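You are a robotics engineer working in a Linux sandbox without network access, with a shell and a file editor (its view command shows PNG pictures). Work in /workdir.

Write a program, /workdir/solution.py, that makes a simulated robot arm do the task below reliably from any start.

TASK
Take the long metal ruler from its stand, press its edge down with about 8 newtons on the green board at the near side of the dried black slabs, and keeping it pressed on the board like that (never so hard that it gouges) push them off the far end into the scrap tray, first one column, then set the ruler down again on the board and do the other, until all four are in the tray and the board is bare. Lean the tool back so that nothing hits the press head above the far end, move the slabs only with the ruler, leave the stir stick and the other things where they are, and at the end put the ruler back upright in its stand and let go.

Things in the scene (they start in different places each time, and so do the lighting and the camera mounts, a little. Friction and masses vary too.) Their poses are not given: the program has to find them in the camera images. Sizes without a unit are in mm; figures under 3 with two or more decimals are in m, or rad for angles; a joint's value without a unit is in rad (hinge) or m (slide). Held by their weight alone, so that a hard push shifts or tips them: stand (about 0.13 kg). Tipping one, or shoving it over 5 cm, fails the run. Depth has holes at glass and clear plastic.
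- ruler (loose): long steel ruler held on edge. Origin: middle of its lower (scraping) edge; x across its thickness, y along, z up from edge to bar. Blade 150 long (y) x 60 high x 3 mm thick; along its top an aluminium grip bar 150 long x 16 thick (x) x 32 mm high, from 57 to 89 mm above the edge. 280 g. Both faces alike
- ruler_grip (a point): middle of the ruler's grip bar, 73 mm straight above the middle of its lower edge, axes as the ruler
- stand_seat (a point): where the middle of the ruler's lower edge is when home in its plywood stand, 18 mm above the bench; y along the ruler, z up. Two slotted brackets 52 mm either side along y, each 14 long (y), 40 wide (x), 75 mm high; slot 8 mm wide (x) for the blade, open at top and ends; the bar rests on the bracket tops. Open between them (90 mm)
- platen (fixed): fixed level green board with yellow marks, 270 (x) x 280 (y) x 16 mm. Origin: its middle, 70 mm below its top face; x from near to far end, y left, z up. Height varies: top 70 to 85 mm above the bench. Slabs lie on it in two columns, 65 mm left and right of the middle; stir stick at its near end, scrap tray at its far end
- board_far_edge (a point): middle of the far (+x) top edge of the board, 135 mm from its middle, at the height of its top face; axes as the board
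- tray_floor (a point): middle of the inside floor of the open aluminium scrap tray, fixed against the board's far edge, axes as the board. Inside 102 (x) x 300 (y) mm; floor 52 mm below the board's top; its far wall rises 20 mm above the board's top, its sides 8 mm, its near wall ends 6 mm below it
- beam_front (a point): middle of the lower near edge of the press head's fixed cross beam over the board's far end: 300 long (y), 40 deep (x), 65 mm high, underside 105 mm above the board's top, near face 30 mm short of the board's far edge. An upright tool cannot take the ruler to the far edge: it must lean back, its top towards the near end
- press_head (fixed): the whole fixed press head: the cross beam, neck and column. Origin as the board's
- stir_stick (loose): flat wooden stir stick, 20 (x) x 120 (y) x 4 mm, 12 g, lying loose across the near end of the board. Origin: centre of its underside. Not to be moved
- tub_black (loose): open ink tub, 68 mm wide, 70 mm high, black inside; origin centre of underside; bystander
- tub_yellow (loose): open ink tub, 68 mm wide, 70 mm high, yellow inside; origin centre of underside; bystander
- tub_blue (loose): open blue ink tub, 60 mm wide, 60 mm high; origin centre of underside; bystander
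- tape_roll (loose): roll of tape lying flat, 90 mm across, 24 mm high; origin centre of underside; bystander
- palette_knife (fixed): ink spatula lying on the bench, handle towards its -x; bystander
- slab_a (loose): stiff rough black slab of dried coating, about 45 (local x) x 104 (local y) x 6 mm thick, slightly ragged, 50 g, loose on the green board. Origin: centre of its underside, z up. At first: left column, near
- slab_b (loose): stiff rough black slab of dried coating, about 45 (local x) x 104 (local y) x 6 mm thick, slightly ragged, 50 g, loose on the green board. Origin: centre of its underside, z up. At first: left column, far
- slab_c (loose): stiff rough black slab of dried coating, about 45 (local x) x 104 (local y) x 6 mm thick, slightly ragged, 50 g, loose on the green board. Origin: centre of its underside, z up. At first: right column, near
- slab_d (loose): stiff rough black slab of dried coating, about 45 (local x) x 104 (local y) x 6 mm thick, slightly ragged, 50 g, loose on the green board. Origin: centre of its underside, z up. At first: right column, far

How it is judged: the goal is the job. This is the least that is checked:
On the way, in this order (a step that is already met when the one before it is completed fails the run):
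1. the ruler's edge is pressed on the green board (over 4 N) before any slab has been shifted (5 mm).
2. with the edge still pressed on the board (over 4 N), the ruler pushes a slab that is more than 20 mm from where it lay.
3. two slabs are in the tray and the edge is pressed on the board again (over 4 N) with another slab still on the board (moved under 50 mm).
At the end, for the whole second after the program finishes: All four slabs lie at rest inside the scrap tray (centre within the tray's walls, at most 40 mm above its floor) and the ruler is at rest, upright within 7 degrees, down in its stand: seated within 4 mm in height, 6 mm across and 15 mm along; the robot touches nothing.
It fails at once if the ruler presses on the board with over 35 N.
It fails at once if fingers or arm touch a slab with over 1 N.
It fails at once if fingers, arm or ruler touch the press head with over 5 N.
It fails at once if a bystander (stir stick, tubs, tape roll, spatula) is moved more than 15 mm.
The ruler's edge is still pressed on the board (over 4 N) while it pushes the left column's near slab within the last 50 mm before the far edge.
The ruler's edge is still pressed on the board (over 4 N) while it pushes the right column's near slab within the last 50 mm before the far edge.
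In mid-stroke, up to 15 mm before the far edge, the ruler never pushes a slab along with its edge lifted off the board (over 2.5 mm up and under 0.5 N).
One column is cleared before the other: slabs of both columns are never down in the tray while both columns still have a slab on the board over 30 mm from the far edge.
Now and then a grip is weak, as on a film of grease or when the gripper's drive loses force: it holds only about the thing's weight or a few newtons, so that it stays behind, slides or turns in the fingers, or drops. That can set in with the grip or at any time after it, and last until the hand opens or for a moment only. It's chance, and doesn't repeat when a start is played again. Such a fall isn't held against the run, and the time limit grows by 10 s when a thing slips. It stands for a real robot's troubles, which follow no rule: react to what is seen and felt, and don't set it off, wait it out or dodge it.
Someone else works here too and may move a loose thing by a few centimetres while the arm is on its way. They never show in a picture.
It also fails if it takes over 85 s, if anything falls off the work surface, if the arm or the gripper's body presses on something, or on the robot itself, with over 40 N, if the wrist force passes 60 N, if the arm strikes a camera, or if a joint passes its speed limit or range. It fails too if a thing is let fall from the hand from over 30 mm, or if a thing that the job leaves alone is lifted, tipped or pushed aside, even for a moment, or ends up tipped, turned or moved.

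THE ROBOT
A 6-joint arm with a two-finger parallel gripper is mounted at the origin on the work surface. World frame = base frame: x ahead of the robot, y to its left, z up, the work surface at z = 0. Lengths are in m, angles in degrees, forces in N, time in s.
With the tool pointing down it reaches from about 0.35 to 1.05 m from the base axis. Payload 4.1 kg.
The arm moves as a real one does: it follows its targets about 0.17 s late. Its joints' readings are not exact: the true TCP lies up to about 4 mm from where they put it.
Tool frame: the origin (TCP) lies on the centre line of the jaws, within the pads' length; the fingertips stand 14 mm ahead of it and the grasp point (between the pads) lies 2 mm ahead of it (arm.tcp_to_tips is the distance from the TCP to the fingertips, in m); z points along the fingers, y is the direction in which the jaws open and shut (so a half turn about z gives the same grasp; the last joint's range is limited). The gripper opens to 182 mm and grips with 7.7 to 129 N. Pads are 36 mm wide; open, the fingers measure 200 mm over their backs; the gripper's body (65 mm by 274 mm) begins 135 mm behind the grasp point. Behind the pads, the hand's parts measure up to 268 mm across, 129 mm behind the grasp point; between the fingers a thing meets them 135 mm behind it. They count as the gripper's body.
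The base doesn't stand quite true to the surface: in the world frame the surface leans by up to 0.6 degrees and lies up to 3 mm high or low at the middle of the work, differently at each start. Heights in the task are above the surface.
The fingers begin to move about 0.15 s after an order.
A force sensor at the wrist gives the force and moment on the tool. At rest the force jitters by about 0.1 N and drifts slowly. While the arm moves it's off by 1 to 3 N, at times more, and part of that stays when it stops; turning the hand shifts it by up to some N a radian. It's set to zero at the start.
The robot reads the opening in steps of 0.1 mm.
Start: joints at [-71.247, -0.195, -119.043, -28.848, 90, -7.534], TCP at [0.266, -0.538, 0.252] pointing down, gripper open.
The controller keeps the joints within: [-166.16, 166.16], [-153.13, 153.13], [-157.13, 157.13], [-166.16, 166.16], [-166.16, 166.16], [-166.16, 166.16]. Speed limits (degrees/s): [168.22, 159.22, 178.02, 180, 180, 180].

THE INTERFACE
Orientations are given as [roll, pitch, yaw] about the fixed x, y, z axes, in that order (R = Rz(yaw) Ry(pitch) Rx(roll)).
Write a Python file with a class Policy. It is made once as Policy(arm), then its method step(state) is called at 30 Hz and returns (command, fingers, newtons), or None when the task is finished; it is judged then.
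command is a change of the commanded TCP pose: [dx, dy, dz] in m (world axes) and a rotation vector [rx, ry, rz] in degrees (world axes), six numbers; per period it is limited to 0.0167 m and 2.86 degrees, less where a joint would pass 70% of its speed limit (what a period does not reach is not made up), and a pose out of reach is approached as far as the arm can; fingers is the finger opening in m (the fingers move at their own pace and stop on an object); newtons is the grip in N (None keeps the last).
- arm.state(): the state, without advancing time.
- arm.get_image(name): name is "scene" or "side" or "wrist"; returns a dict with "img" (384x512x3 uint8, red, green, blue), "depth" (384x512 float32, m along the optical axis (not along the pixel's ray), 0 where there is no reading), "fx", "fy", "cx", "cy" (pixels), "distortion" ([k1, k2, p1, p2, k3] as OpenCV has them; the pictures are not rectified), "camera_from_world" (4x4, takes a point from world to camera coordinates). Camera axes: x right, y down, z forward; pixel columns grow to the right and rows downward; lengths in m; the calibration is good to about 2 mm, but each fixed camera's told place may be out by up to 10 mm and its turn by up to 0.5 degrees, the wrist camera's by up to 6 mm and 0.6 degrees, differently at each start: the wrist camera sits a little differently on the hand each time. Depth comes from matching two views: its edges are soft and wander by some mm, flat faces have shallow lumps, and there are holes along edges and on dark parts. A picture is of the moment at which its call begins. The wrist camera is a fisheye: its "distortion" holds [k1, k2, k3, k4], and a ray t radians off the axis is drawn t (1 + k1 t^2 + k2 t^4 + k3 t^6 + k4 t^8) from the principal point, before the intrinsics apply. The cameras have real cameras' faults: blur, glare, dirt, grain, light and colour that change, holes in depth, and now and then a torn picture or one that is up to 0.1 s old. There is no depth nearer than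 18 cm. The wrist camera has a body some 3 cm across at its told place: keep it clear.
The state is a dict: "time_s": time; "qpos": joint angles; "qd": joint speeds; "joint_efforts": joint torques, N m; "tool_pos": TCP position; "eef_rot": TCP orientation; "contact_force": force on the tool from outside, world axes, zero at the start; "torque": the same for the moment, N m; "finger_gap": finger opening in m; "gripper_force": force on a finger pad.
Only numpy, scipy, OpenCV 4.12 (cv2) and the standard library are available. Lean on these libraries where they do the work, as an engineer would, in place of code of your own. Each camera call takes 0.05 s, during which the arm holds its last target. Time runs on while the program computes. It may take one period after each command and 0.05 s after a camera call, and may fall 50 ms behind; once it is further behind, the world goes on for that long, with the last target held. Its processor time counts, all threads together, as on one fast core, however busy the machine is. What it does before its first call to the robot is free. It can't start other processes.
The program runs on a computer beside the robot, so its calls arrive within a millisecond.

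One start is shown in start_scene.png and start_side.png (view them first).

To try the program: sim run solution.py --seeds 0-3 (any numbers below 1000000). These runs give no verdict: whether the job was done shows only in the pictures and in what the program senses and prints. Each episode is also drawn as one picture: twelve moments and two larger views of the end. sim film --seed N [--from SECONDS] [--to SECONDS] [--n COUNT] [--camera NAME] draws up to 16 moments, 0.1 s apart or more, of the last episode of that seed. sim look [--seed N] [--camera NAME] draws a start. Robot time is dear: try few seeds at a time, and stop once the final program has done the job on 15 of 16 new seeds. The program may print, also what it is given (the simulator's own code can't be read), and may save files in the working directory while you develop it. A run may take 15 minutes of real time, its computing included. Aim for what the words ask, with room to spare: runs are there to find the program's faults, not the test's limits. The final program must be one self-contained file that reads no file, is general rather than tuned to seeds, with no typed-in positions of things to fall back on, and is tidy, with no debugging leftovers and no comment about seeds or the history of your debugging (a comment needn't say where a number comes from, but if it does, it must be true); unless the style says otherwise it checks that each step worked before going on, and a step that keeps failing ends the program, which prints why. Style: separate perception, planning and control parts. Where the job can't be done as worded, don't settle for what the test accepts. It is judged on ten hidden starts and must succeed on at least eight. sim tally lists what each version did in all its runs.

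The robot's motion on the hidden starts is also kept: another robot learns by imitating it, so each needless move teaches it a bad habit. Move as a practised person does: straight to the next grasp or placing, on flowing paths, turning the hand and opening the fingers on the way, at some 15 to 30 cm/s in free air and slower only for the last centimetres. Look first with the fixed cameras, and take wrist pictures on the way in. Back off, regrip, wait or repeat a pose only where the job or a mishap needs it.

View /workdir/start_scene.png

View /workdir/start_side.png

```bash
cd /workdir; ls -la; sim --help; sim run --help; sim look --help; sim film --help; nproc; python3 -V
```

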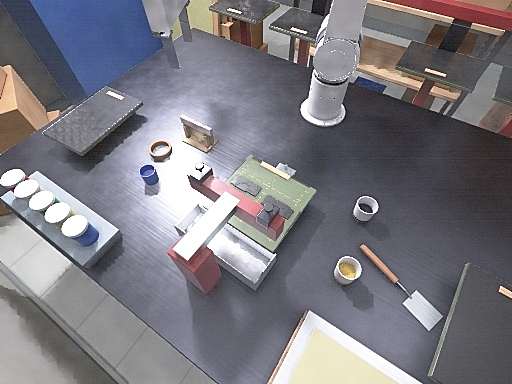

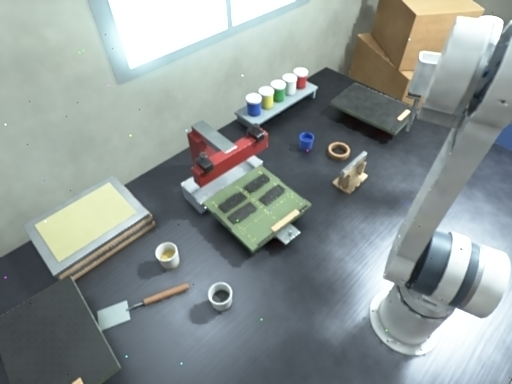

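```text
total 556
drwxr-xr-x  3 agent agent   4096 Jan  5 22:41 .
drwxr-xr-x 23 root  root    4096 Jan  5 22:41 ..
drwxr-xr-x  2 agent agent   4096 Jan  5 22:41 pics
-rw-r--r--  1 agent agent 329329 Jan  1  1970 start_scene.png
-rw-r--r--  1 agent agent 224965 Jan  1  1970 start_side.png
usage: sim [-h] {run,look,film,tally} ...

positional arguments:
  {run,look,film,tally}

options:
  -h, --help            show this help message and exit
usage: sim run [-h] [--seeds SEEDS] [--film] program

positional arguments:
  program

options:
  -h, --help     show this help message and exit
  --seeds SEEDS
  --film
usage: sim look [-h] [--seed SEED] [--camera CAMERA]

options:
  -h, --help       show this help message and exit
  --seed SEED
  --camera CAMERA
usage: sim film [-h] [--seed SEED] [--from START] [--to STOP] [--n N]
                [--camera CAMERA]

options:
  -h, --help       show this help message and exit
  --seed SEED
  --from START
  --to STOP
  --n N
  --camera CAMERA
4
Python 3.13.15
```

```bash
cd /workdir; mkdir -p data; cat > cap.py <<'E'
import pickle, os, numpy as np
class Policy:
    def __init__(s, arm):
        s.arm=arm
        d={n:[arm.get_image(n) for _ in range(3)] for n in ("scene","side","wrist")}
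        d['state']=arm.state()
        print(d['state'], [a for a in dir(arm) if a[0]!='_'], arm.tcp_to_tips)
        for n in ("scene","side","wrist"):
            print(n,{k:v for k,v in d[n][0].items() if k not in('img','depth')})
        k="%08d"%int(abs(d['scene'][0]['camera_from_world'][0][3])*1e8)
        print('KEY',k)
        pickle.dump(d,open('/workdir/data/cap_%s.pkl'%k,'wb'))
    def step(s,st): return None
E
time sim run cap.py --seeds 0-5 > cap.log; head -70 cap.log; grep KEY cap.log; ls data pics; python3 -c "import matplotlib; print(1)"
```

```text
seed 0: ran (1.75 s)
  peaks (forces smoothed over 0.04 s; joint_speed as a share of its limit): {'wrist_N': 0.04, 'joint_speed': 0.0}
  printed:
    {'time_s': 0.45, 'qpos': array([ -71.24620111,   -0.16918087, -119.08228163,  -28.83010435,
             90.00071146,   -7.53481852]), 'qd': array([-0.03931286,  0.00085302,  0.1431394 ,  0.07945267,  0.00912968,
            0.04754326]), 'joint_efforts': array([-9.25154515e-02, -4.51614849e+01,  2.86506333e+01, -6.45378088e+00,
           -5.90528169e-03, -3.19198864e-03]), 'tool_pos': array([ 0.26561105, -0.53749453,  0.25175106]), 'eef_rot': array([-1.79988411e+02,  8.21864780e-02, -6.37113748e+01]), 'contact_force': array([ 0.07091616, -0.02757114,  0.08932985]), 'torque': array([ 0.00043372,  0.00125587, -0.00891057]), 'gripper_force': 0.0, 'finger_gap': 0.18214} ['IKError', 'get_image', 'state', 'tcp_to_tips'] 0.014
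    scene {'fx': 278.93333333333334, 'fy': 278.93333333333334, 'cx': 255.76666666666668, 'cy': 191.76666666666668, 'distortion': array([0., 0., 0., 0., 0.]), 'camera_from_world': array([[-0.55087328,  0.83445157,  0.01513942,  0.29081031],
           [ 0.69576364,  0.46918393, -0.54385605, -0.35639316],
           [-0.46092471, -0.28906231, -0.83904195,  1.26964823],
           [ 0.        ,  0.        ,  0.        ,  1.        ]])}
    side {'fx': 342.1653333333333, 'fy': 342.1653333333333, 'cx': 255.5, 'cy': 191.5, 'distortion': array([-0.05,  0.06,  0.  ,  0.  ,  0.  ]), 'camera_from_world': array([[-0.67079725, -0.74159307,  0.00841245,  0.42076395],
           [-0.55390616,  0.49342049, -0.67061478,  0.40511421],
           [ 0.4931724 , -0.45450626, -0.74175808,  0.95781917],
           [ 0.        ,  0.        ,  0.        ,  1.        ]])}
    wrist {'fx': 122.0, 'fy': 121.75999999999999, 'cx': 256.3, 'cy': 189.62, 'distortion': array([ 0.1013, -0.0175,  0.    ,  0.    ]), 'camera_from_world': array([[-8.96712149e-01, -4.42613640e-01, -6.97906689e-04,
            -1.57943034e-05],
           [-4.34324766e-01,  8.79613400e-01,  1.94016145e-01,
             5.63245423e-01],
           [-8.52603041e-02,  1.74279753e-01, -9.80998088e-01,
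             6.02277235e-01],
           [ 0.00000000e+00,  0.00000000e+00,  0.00000000e+00,
             1.00000000e+00]])}
    KEY 29081030
seed 1: ran (1.75 s)
  peaks (forces smoothed over 0.04 s; joint_speed as a share of its limit): {'wrist_N': 0.03, 'joint_speed': 0.0}
  printed:
    {'time_s': 0.45, 'qpos': array([ -71.24869902,   -0.16876919, -119.08051294,  -28.8282528 ,
             89.99824014,   -7.53004192]), 'qd': array([0.00442288, 0.05846469, 0.03222781, 0.00246134, 0.04999583,
           0.02295385]), 'joint_efforts': array([ 2.14695280e-01, -2.87311999e+01,  2.86027255e+01, -6.45115978e+00,
            1.90961571e-02,  3.03464805e-03]), 'tool_pos': array([ 0.26557707, -0.5375155 ,  0.251758  ]), 'eef_rot': array([-1.79990804e+02,  8.30015714e-02, -6.37186492e+01]), 'contact_force': array([-0.00388946,  0.00836868,  0.13501571]), 'torque': array([-0.00844764,  0.00243516, -0.00278848]), 'gripper_force': 0.0, 'finger_gap': 0.18214} ['IKError', 'get_image', 'state', 'tcp_to_tips'] 0.014
    scene {'fx': 278.93333333333334, 'fy': 278.93333333333334, 'cx': 255.76666666666668, 'cy': 191.76666666666668, 'distortion': array([0., 0., 0., 0., 0.]), 'camera_from_world': array([[-0.50158226,  0.86504659,  0.01047061,  0.25604153],
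           [ 0.71603998,  0.42191475, -0.55612471, -0.38151817],
           [-0.48549149, -0.27144491, -0.8310329 ,  1.24186633],
           [ 0.        ,  0.        ,  0.        ,  1.        ]])}
    side {'fx': 342.1653333333333, 'fy': 342.1653333333333, 'cx': 255.5, 'cy': 191.5, 'distortion': array([-0.05,  0.06,  0.  ,  0.  ,  0.  ]), 'camera_from_world': array([[-0.69643711, -0.71758455, -0.006911  ,  0.44323185],
           [-0.53225417,  0.52298007, -0.66573069,  0.38606264],
           [ 0.48133237, -0.45996115, -0.7461601 ,  0.98099526],
           [ 0.        ,  0.        ,  0.        ,  1.        ]])}
    wrist {'fx': 122.0, 'fy': 121.75999999999999, 'cx': 256.3, 'cy': 189.62, 'distortion': array([ 0.1013, -0.0175,  0.    ,  0.    ]), 'camera_from_world': array([[-8.96715015e-01, -4.42607842e-01, -6.93128729e-04,
            -1.94431413e-05],
           [-4.34318001e-01,  8.79616118e-01,  1.94018964e-01,
             5.63242911e-01],
           [-8.52646279e-02,  1.74280756e-01, -9.80997534e-01,
             6.02282930e-01],
           [ 0.00000000e+00,  0.00000000e+00,  0.00000000e+00,
             1.00000000e+00]])}
    KEY 25604152
seed 2: ran (1.75 s)
  peaks (forces smoothed over 0.04 s; joint_speed as a share of its limit): {'wrist_N': 0.02, 'joint_speed': 0.0}
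  printed:
    {'time_s': 0.45, 'qpos': array([ -71.2444738 ,   -0.16798561, -119.08407621,  -28.83048186,
             90.0017016 ,   -7.53216257]), 'qd': array([-0.06580185,  0.03585947,  0.0536072 ,  0.03135739,  0.01687506,
            0.06960686]), 'joint_efforts': array([-1.74231288e-01, -4.51278623e+01,  4.11385911e+01, -6.46758609e+00,
           -9.18112469e-03,  2.35725452e-04]), 'tool_pos': array([ 0.26562731, -0.53747048,  0.25172147]), 'eef_rot': array([-1.79987091e+02,  8.46470119e-02, -6.37123030e+01]), 'contact_force': array([ 0.04007034,  0.03003924, -0.07304511]), 'torque': array([ 0.00083705, -0.00175643, -0.00657076]), 'gripper_force': 0.0, 'finger_gap': 0.18214} ['IKError', 'get_image', 'state', 'tcp_to_tips'] 0.014
    scene {'fx': 278.93333333333334, 'fy': 278.93333333333334, 'cx': 255.76666666666668, 'cy': 191.76666666666668, 'distortion': array([0., 0., 0., 0., 0.]), 'camera_from_world': array([[-0.55179064,  0.83396755, -0.00502119,  0.31133085],
           [ 0.6947763 ,  0.45634838, -0.55590651, -0.36766599],
           [-0.46131658, -0.31023261, -0.83122966,  1.26274178],
           [ 0.        ,  0.        ,  0.        ,  1.        ]])}
    side {'fx': 342.1653333333333, 'fy': 342.1653333333333, 'cx': 255.5, 'cy': 191.5, 'distortion': array([-0.05,  0.06,  0.  ,  0.  ,  0.  ]), 'camera_from_world': array([[-0.68098045, -0.73226652, -0.00716744,  0.44188475],
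           [-0.53815907,  0.50705766, -0.67325875,  0.41035198],
           [ 0.49663915, -0.45461883, -0.73937222,  0.99139023],
           [ 0.        ,  0.        ,  0.        ,  1.        ]])}
    wrist {'fx': 122.0, 'fy': 121.75999999999999, 'cx': 256.3, 'cy': 189.62, 'distortion': array([ 0.1013, -0.0175,  0.    ,  0.    ]), 'camera_from_world': array([[-8.96711498e-01, -4.42614958e-01, -6.99199719e-04,
            -1.61584524e-05],
           [-4.34326071e-01,  8.79612216e-01,  1.94018590e-01,
             5.63235441e-01],
           [-8.52605055e-02,  1.74282381e-01, -9.80997603e-01,
             6.02286826e-01],
           [ 0.00000000e+00,  0.00000000e+00,  0.00000000e+00,
    KEY 29081030
    KEY 25604152
    KEY 31133085
    KEY 30416823
    KEY 25225819
    KEY 32543875
data:
cap_25225819.pkl
cap_25604152.pkl
cap_29081030.pkl
cap_30416823.pkl
cap_31133085.pkl
cap_32543875.pkl

pics:

real	0m14.399s
user	0m0.028s
sys	0m0.019s
Traceback (most recent call last):
  File "<string>", line 1, in <module>
    import matplotlib; print(1)
    ^^^^^^^^^^^^^^^^^
ModuleNotFoundError: No module named 'matplotlib'
```

```bash
cd /workdir; i=0; for k in $(grep KEY cap.log | awk '{print $2}'); do mv data/cap_$k.pkl data/s$i.pkl; i=$((i+1)); done; tail -5 cap.log; ls data pics .
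cat > v.py <<'E'
import pickle,cv2,numpy as np
for n in ('scene','side'):
    ims=[pickle.load(open(f'data/s{i}.pkl','rb'))[n][0]['img'][:,:,::-1] for i in range(6)]
    cv2.imwrite(f'm_{n}.png',np.vstack([np.hstack(ims[:3]),np.hstack(ims[3:])]))
d=pickle.load(open(f'data/s0.pkl','rb'))
cv2.imwrite('m_w.png',np.vstack([np.hstack([d[n][0]['img'][:,:,::-1] for n in('scene','side','wrist')]),np.hstack([cv2.applyColorMap((d[n][0]['depth']*800%256).astype(np.uint8),cv2.COLORMAP_JET)*(d[n][0]['depth']>0)[...,None] for n in('scene','side','wrist')])]))
E
python3 v.py
```

View /workdir/m_scene.png

View /workdir/m_side.png

View /workdir/m_w.png

```text
             6.02283237e-01],
           [ 0.00000000e+00,  0.00000000e+00,  0.00000000e+00,
             1.00000000e+00]])}
    KEY 32543875
6 run
.:
cap.log
cap.py
data
pics
start_scene.png
start_side.png

data:
s0.pkl
s1.pkl
s2.pkl
s3.pkl
s4.pkl
s5.pkl

pics:
```

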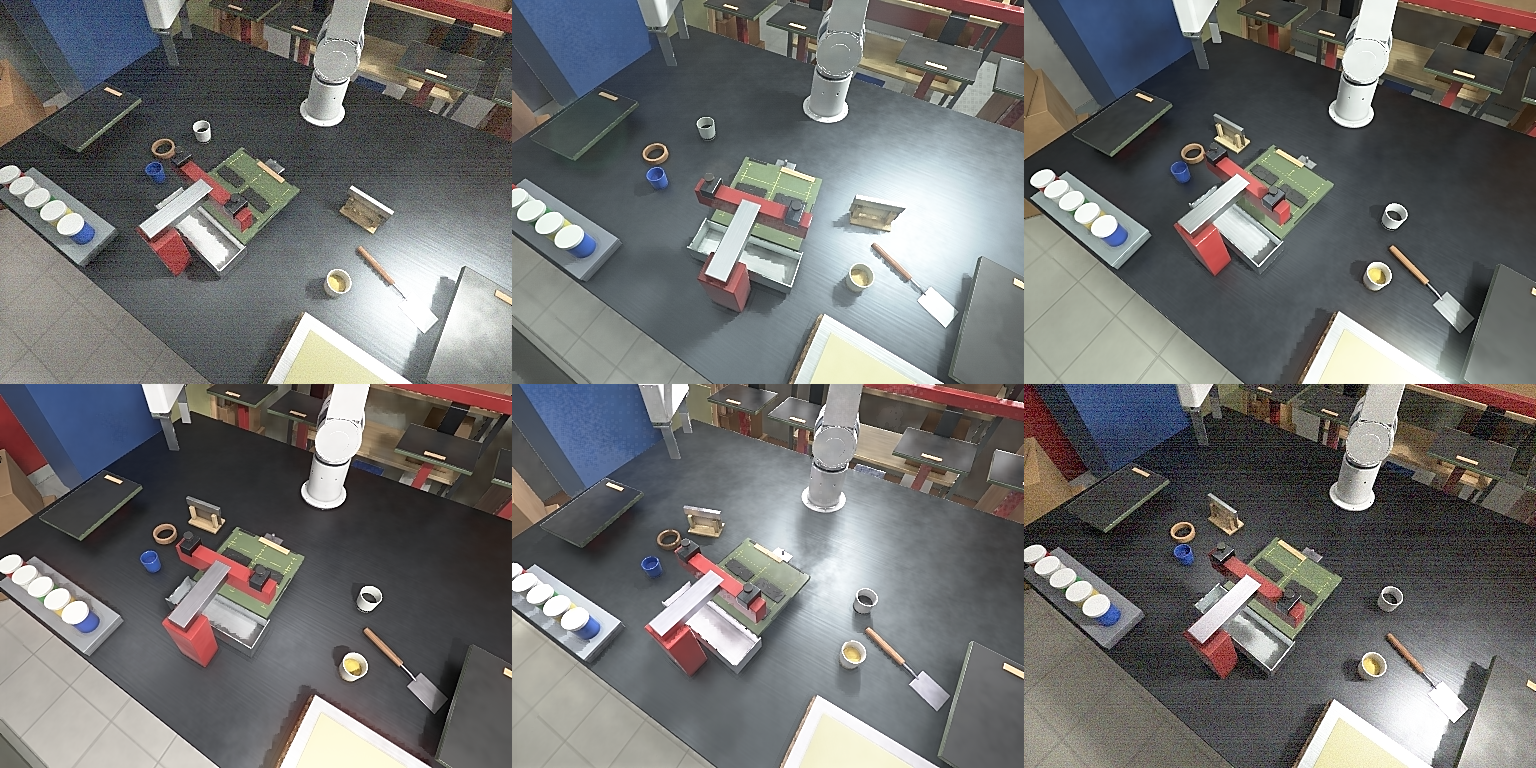

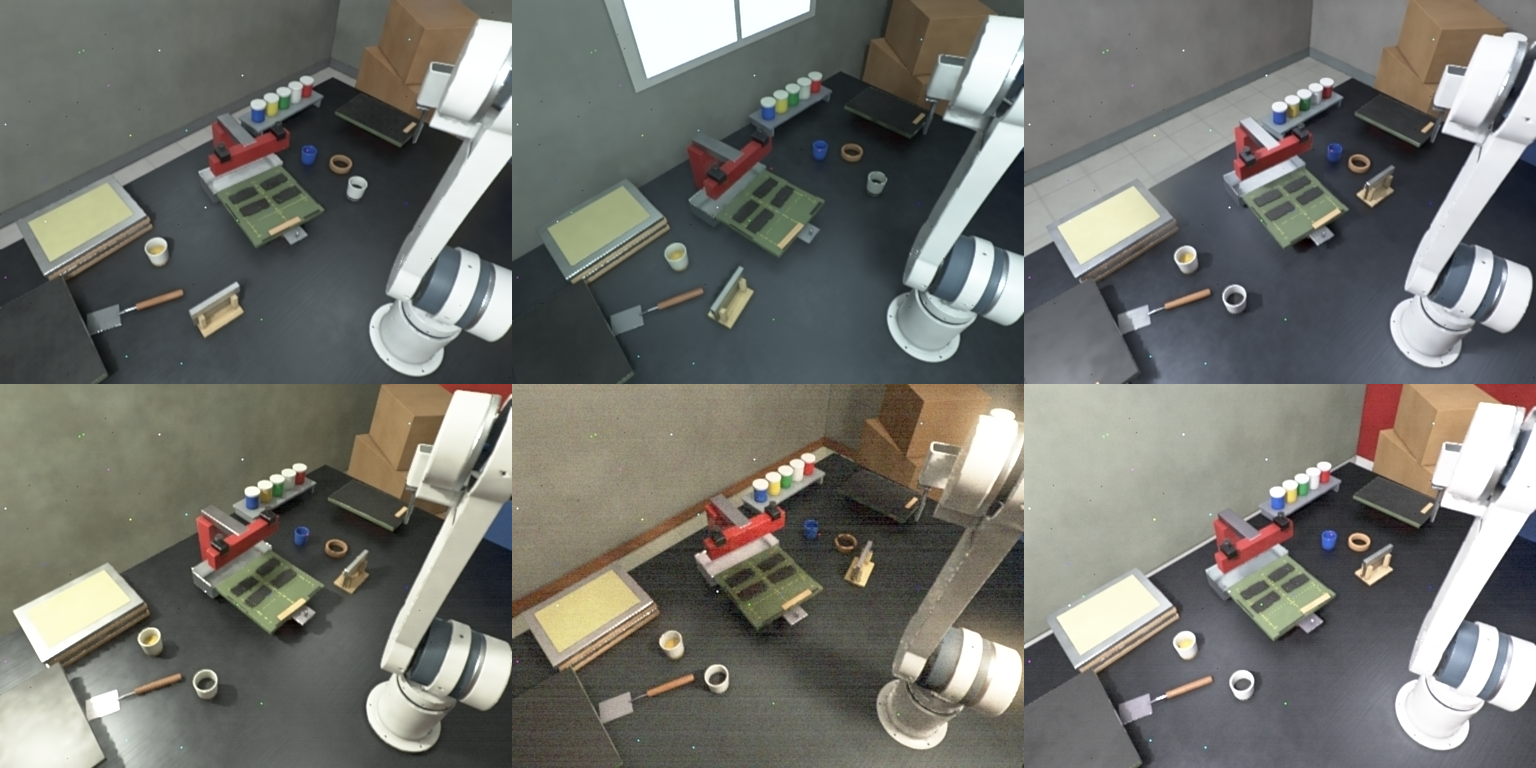

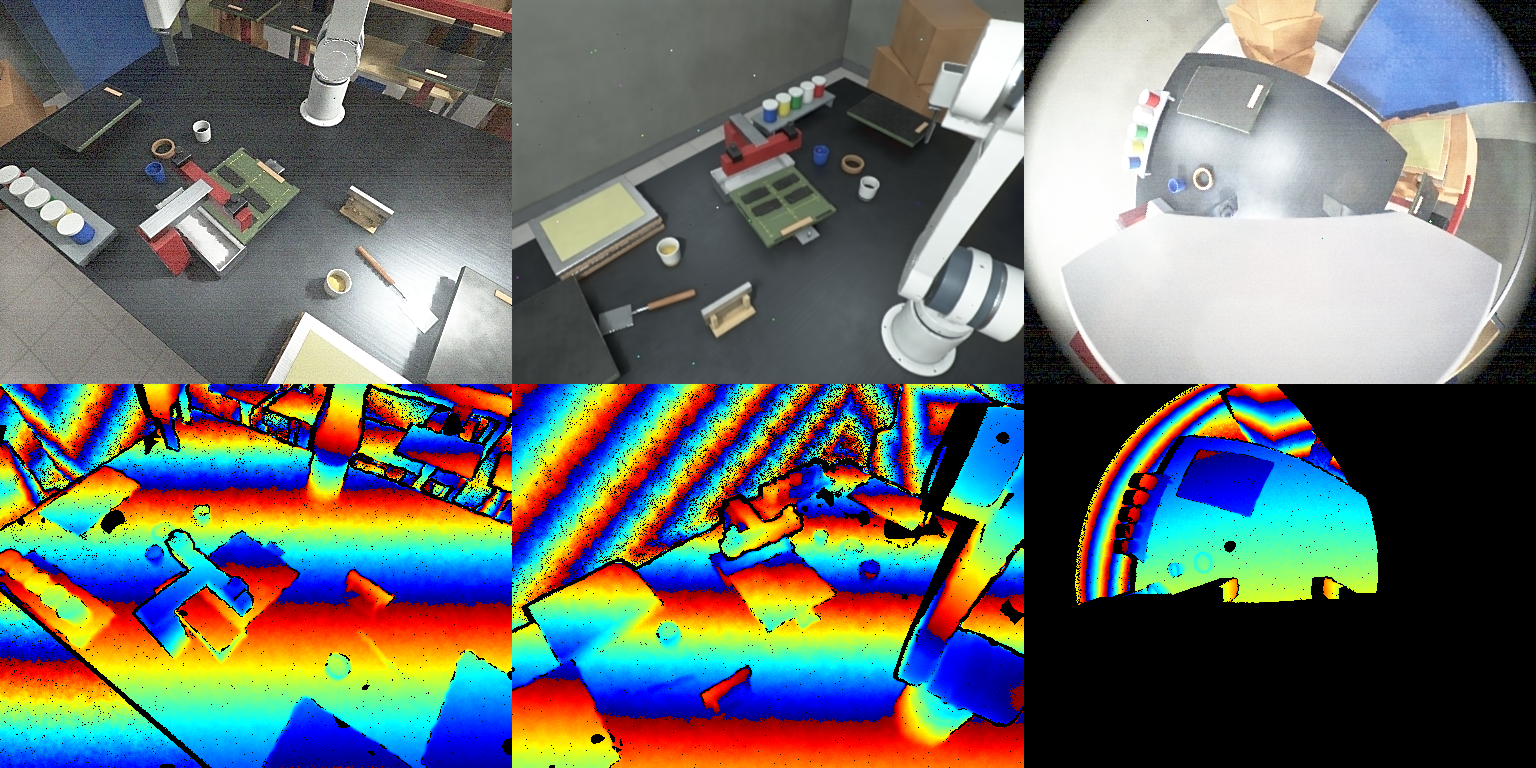

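```bash
cd /workdir; cat > lib.py <<'E'
import pickle,cv2,numpy as np
from scipy.spatial.transform import Rotation as Rot
np.set_printoptions(precision=4,suppress=True,linewidth=160)
def rays(im,fish):
    K=np.array([[im['fx'],0,im['cx']],[0,im['fy'],im['cy']],[0,0,1]])
    u,v=np.meshgrid(np.arange(512.),np.arange(384.));p=np.stack([u,v],-1).reshape(-1,1,2)
    q=(cv2.fisheye.undistortPoints if fish else cv2.undistortPoints)(p,K,np.array(im['distortion']))
    return np.dstack([q.reshape(384,512,2),np.ones((384,512))])
def cloud(im,fish=False):
    T=np.linalg.inv(im['camera_from_world'])
    P=(rays(im,fish)*im['depth'][...,None])@T[:3,:3].T+T[:3,3]
    return P,im['depth']>0
def top(im,fish=False,x0=.2,x1=1.0,y0=-.5,y1=.55,res=.002,r=1):
    P,ok=cloud(im,fish);c=im['img'][ok][:,::-1];P=P[ok]
    m=(P[:,2]<.3)&(P[:,2]>-.03);P=P[m];c=c[m];o=np.argsort(P[:,2]);P=P[o];c=c[o]
    H=int((x1-x0)/res);W=int((y1-y0)/res)
    a=np.zeros((H,W,3),np.uint8);b=a.copy()
    hc=cv2.applyColorMap(np.clip((P[:,2]+.01)/.14*255,0,255).astype(np.uint8),cv2.COLORMAP_TURBO)[:,0]
    for p,k,h in zip(P,c,hc):
        q=(int((y1-p[1])/res),int((x1-p[0])/res))
        if 0<=q[0]<W and 0<=q[1]<H:
            cv2.circle(a,q,r,k.tolist(),-1);cv2.circle(b,q,r,h.tolist(),-1)
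    return a,b
E
cat > v.py <<'E'
from lib import *
d=pickle.load(open(f'data/s0.pkl','rb'))
s=d['state'];T=np.eye(4);T[:3,:3]=Rot.from_euler('xyz',s['eef_rot'],degrees=True).as_matrix();T[:3,3]=s['tool_pos']
print(T);print(np.linalg.inv(T)@np.linalg.inv(d['wrist'][0]['camera_from_world']))
for n in('scene','side'):print(np.linalg.inv(d[n][0]['camera_from_world'])[:3,3])
rows=[]
for i in (0,1,4):
    d=pickle.load(open(f'data/s{i}.pkl','rb'))
    rows.append(np.hstack([*top(d['scene'][0]),*top(d['side'][0])]))
cv2.imwrite('m.png',np.vstack(rows))
E
python3 v.py
```

View /workdir/m.png

```text
[[ 0.4429 -0.8966 -0.0005  0.2656]
 [-0.8966 -0.4429  0.0014 -0.5375]
 [-0.0014 -0.0002 -1.      0.2518]
 [ 0.      0.      0.      1.    ]]
[[-0.0003 -0.9813 -0.1926  0.0695]
 [ 1.     -0.0002 -0.0005  0.0006]
 [ 0.0005 -0.1926  0.9813 -0.2299]
 [ 0.      0.      0.      1.    ]]
[0.9934 0.2916 0.8671]
[0.0343 0.5475 0.9786]
```

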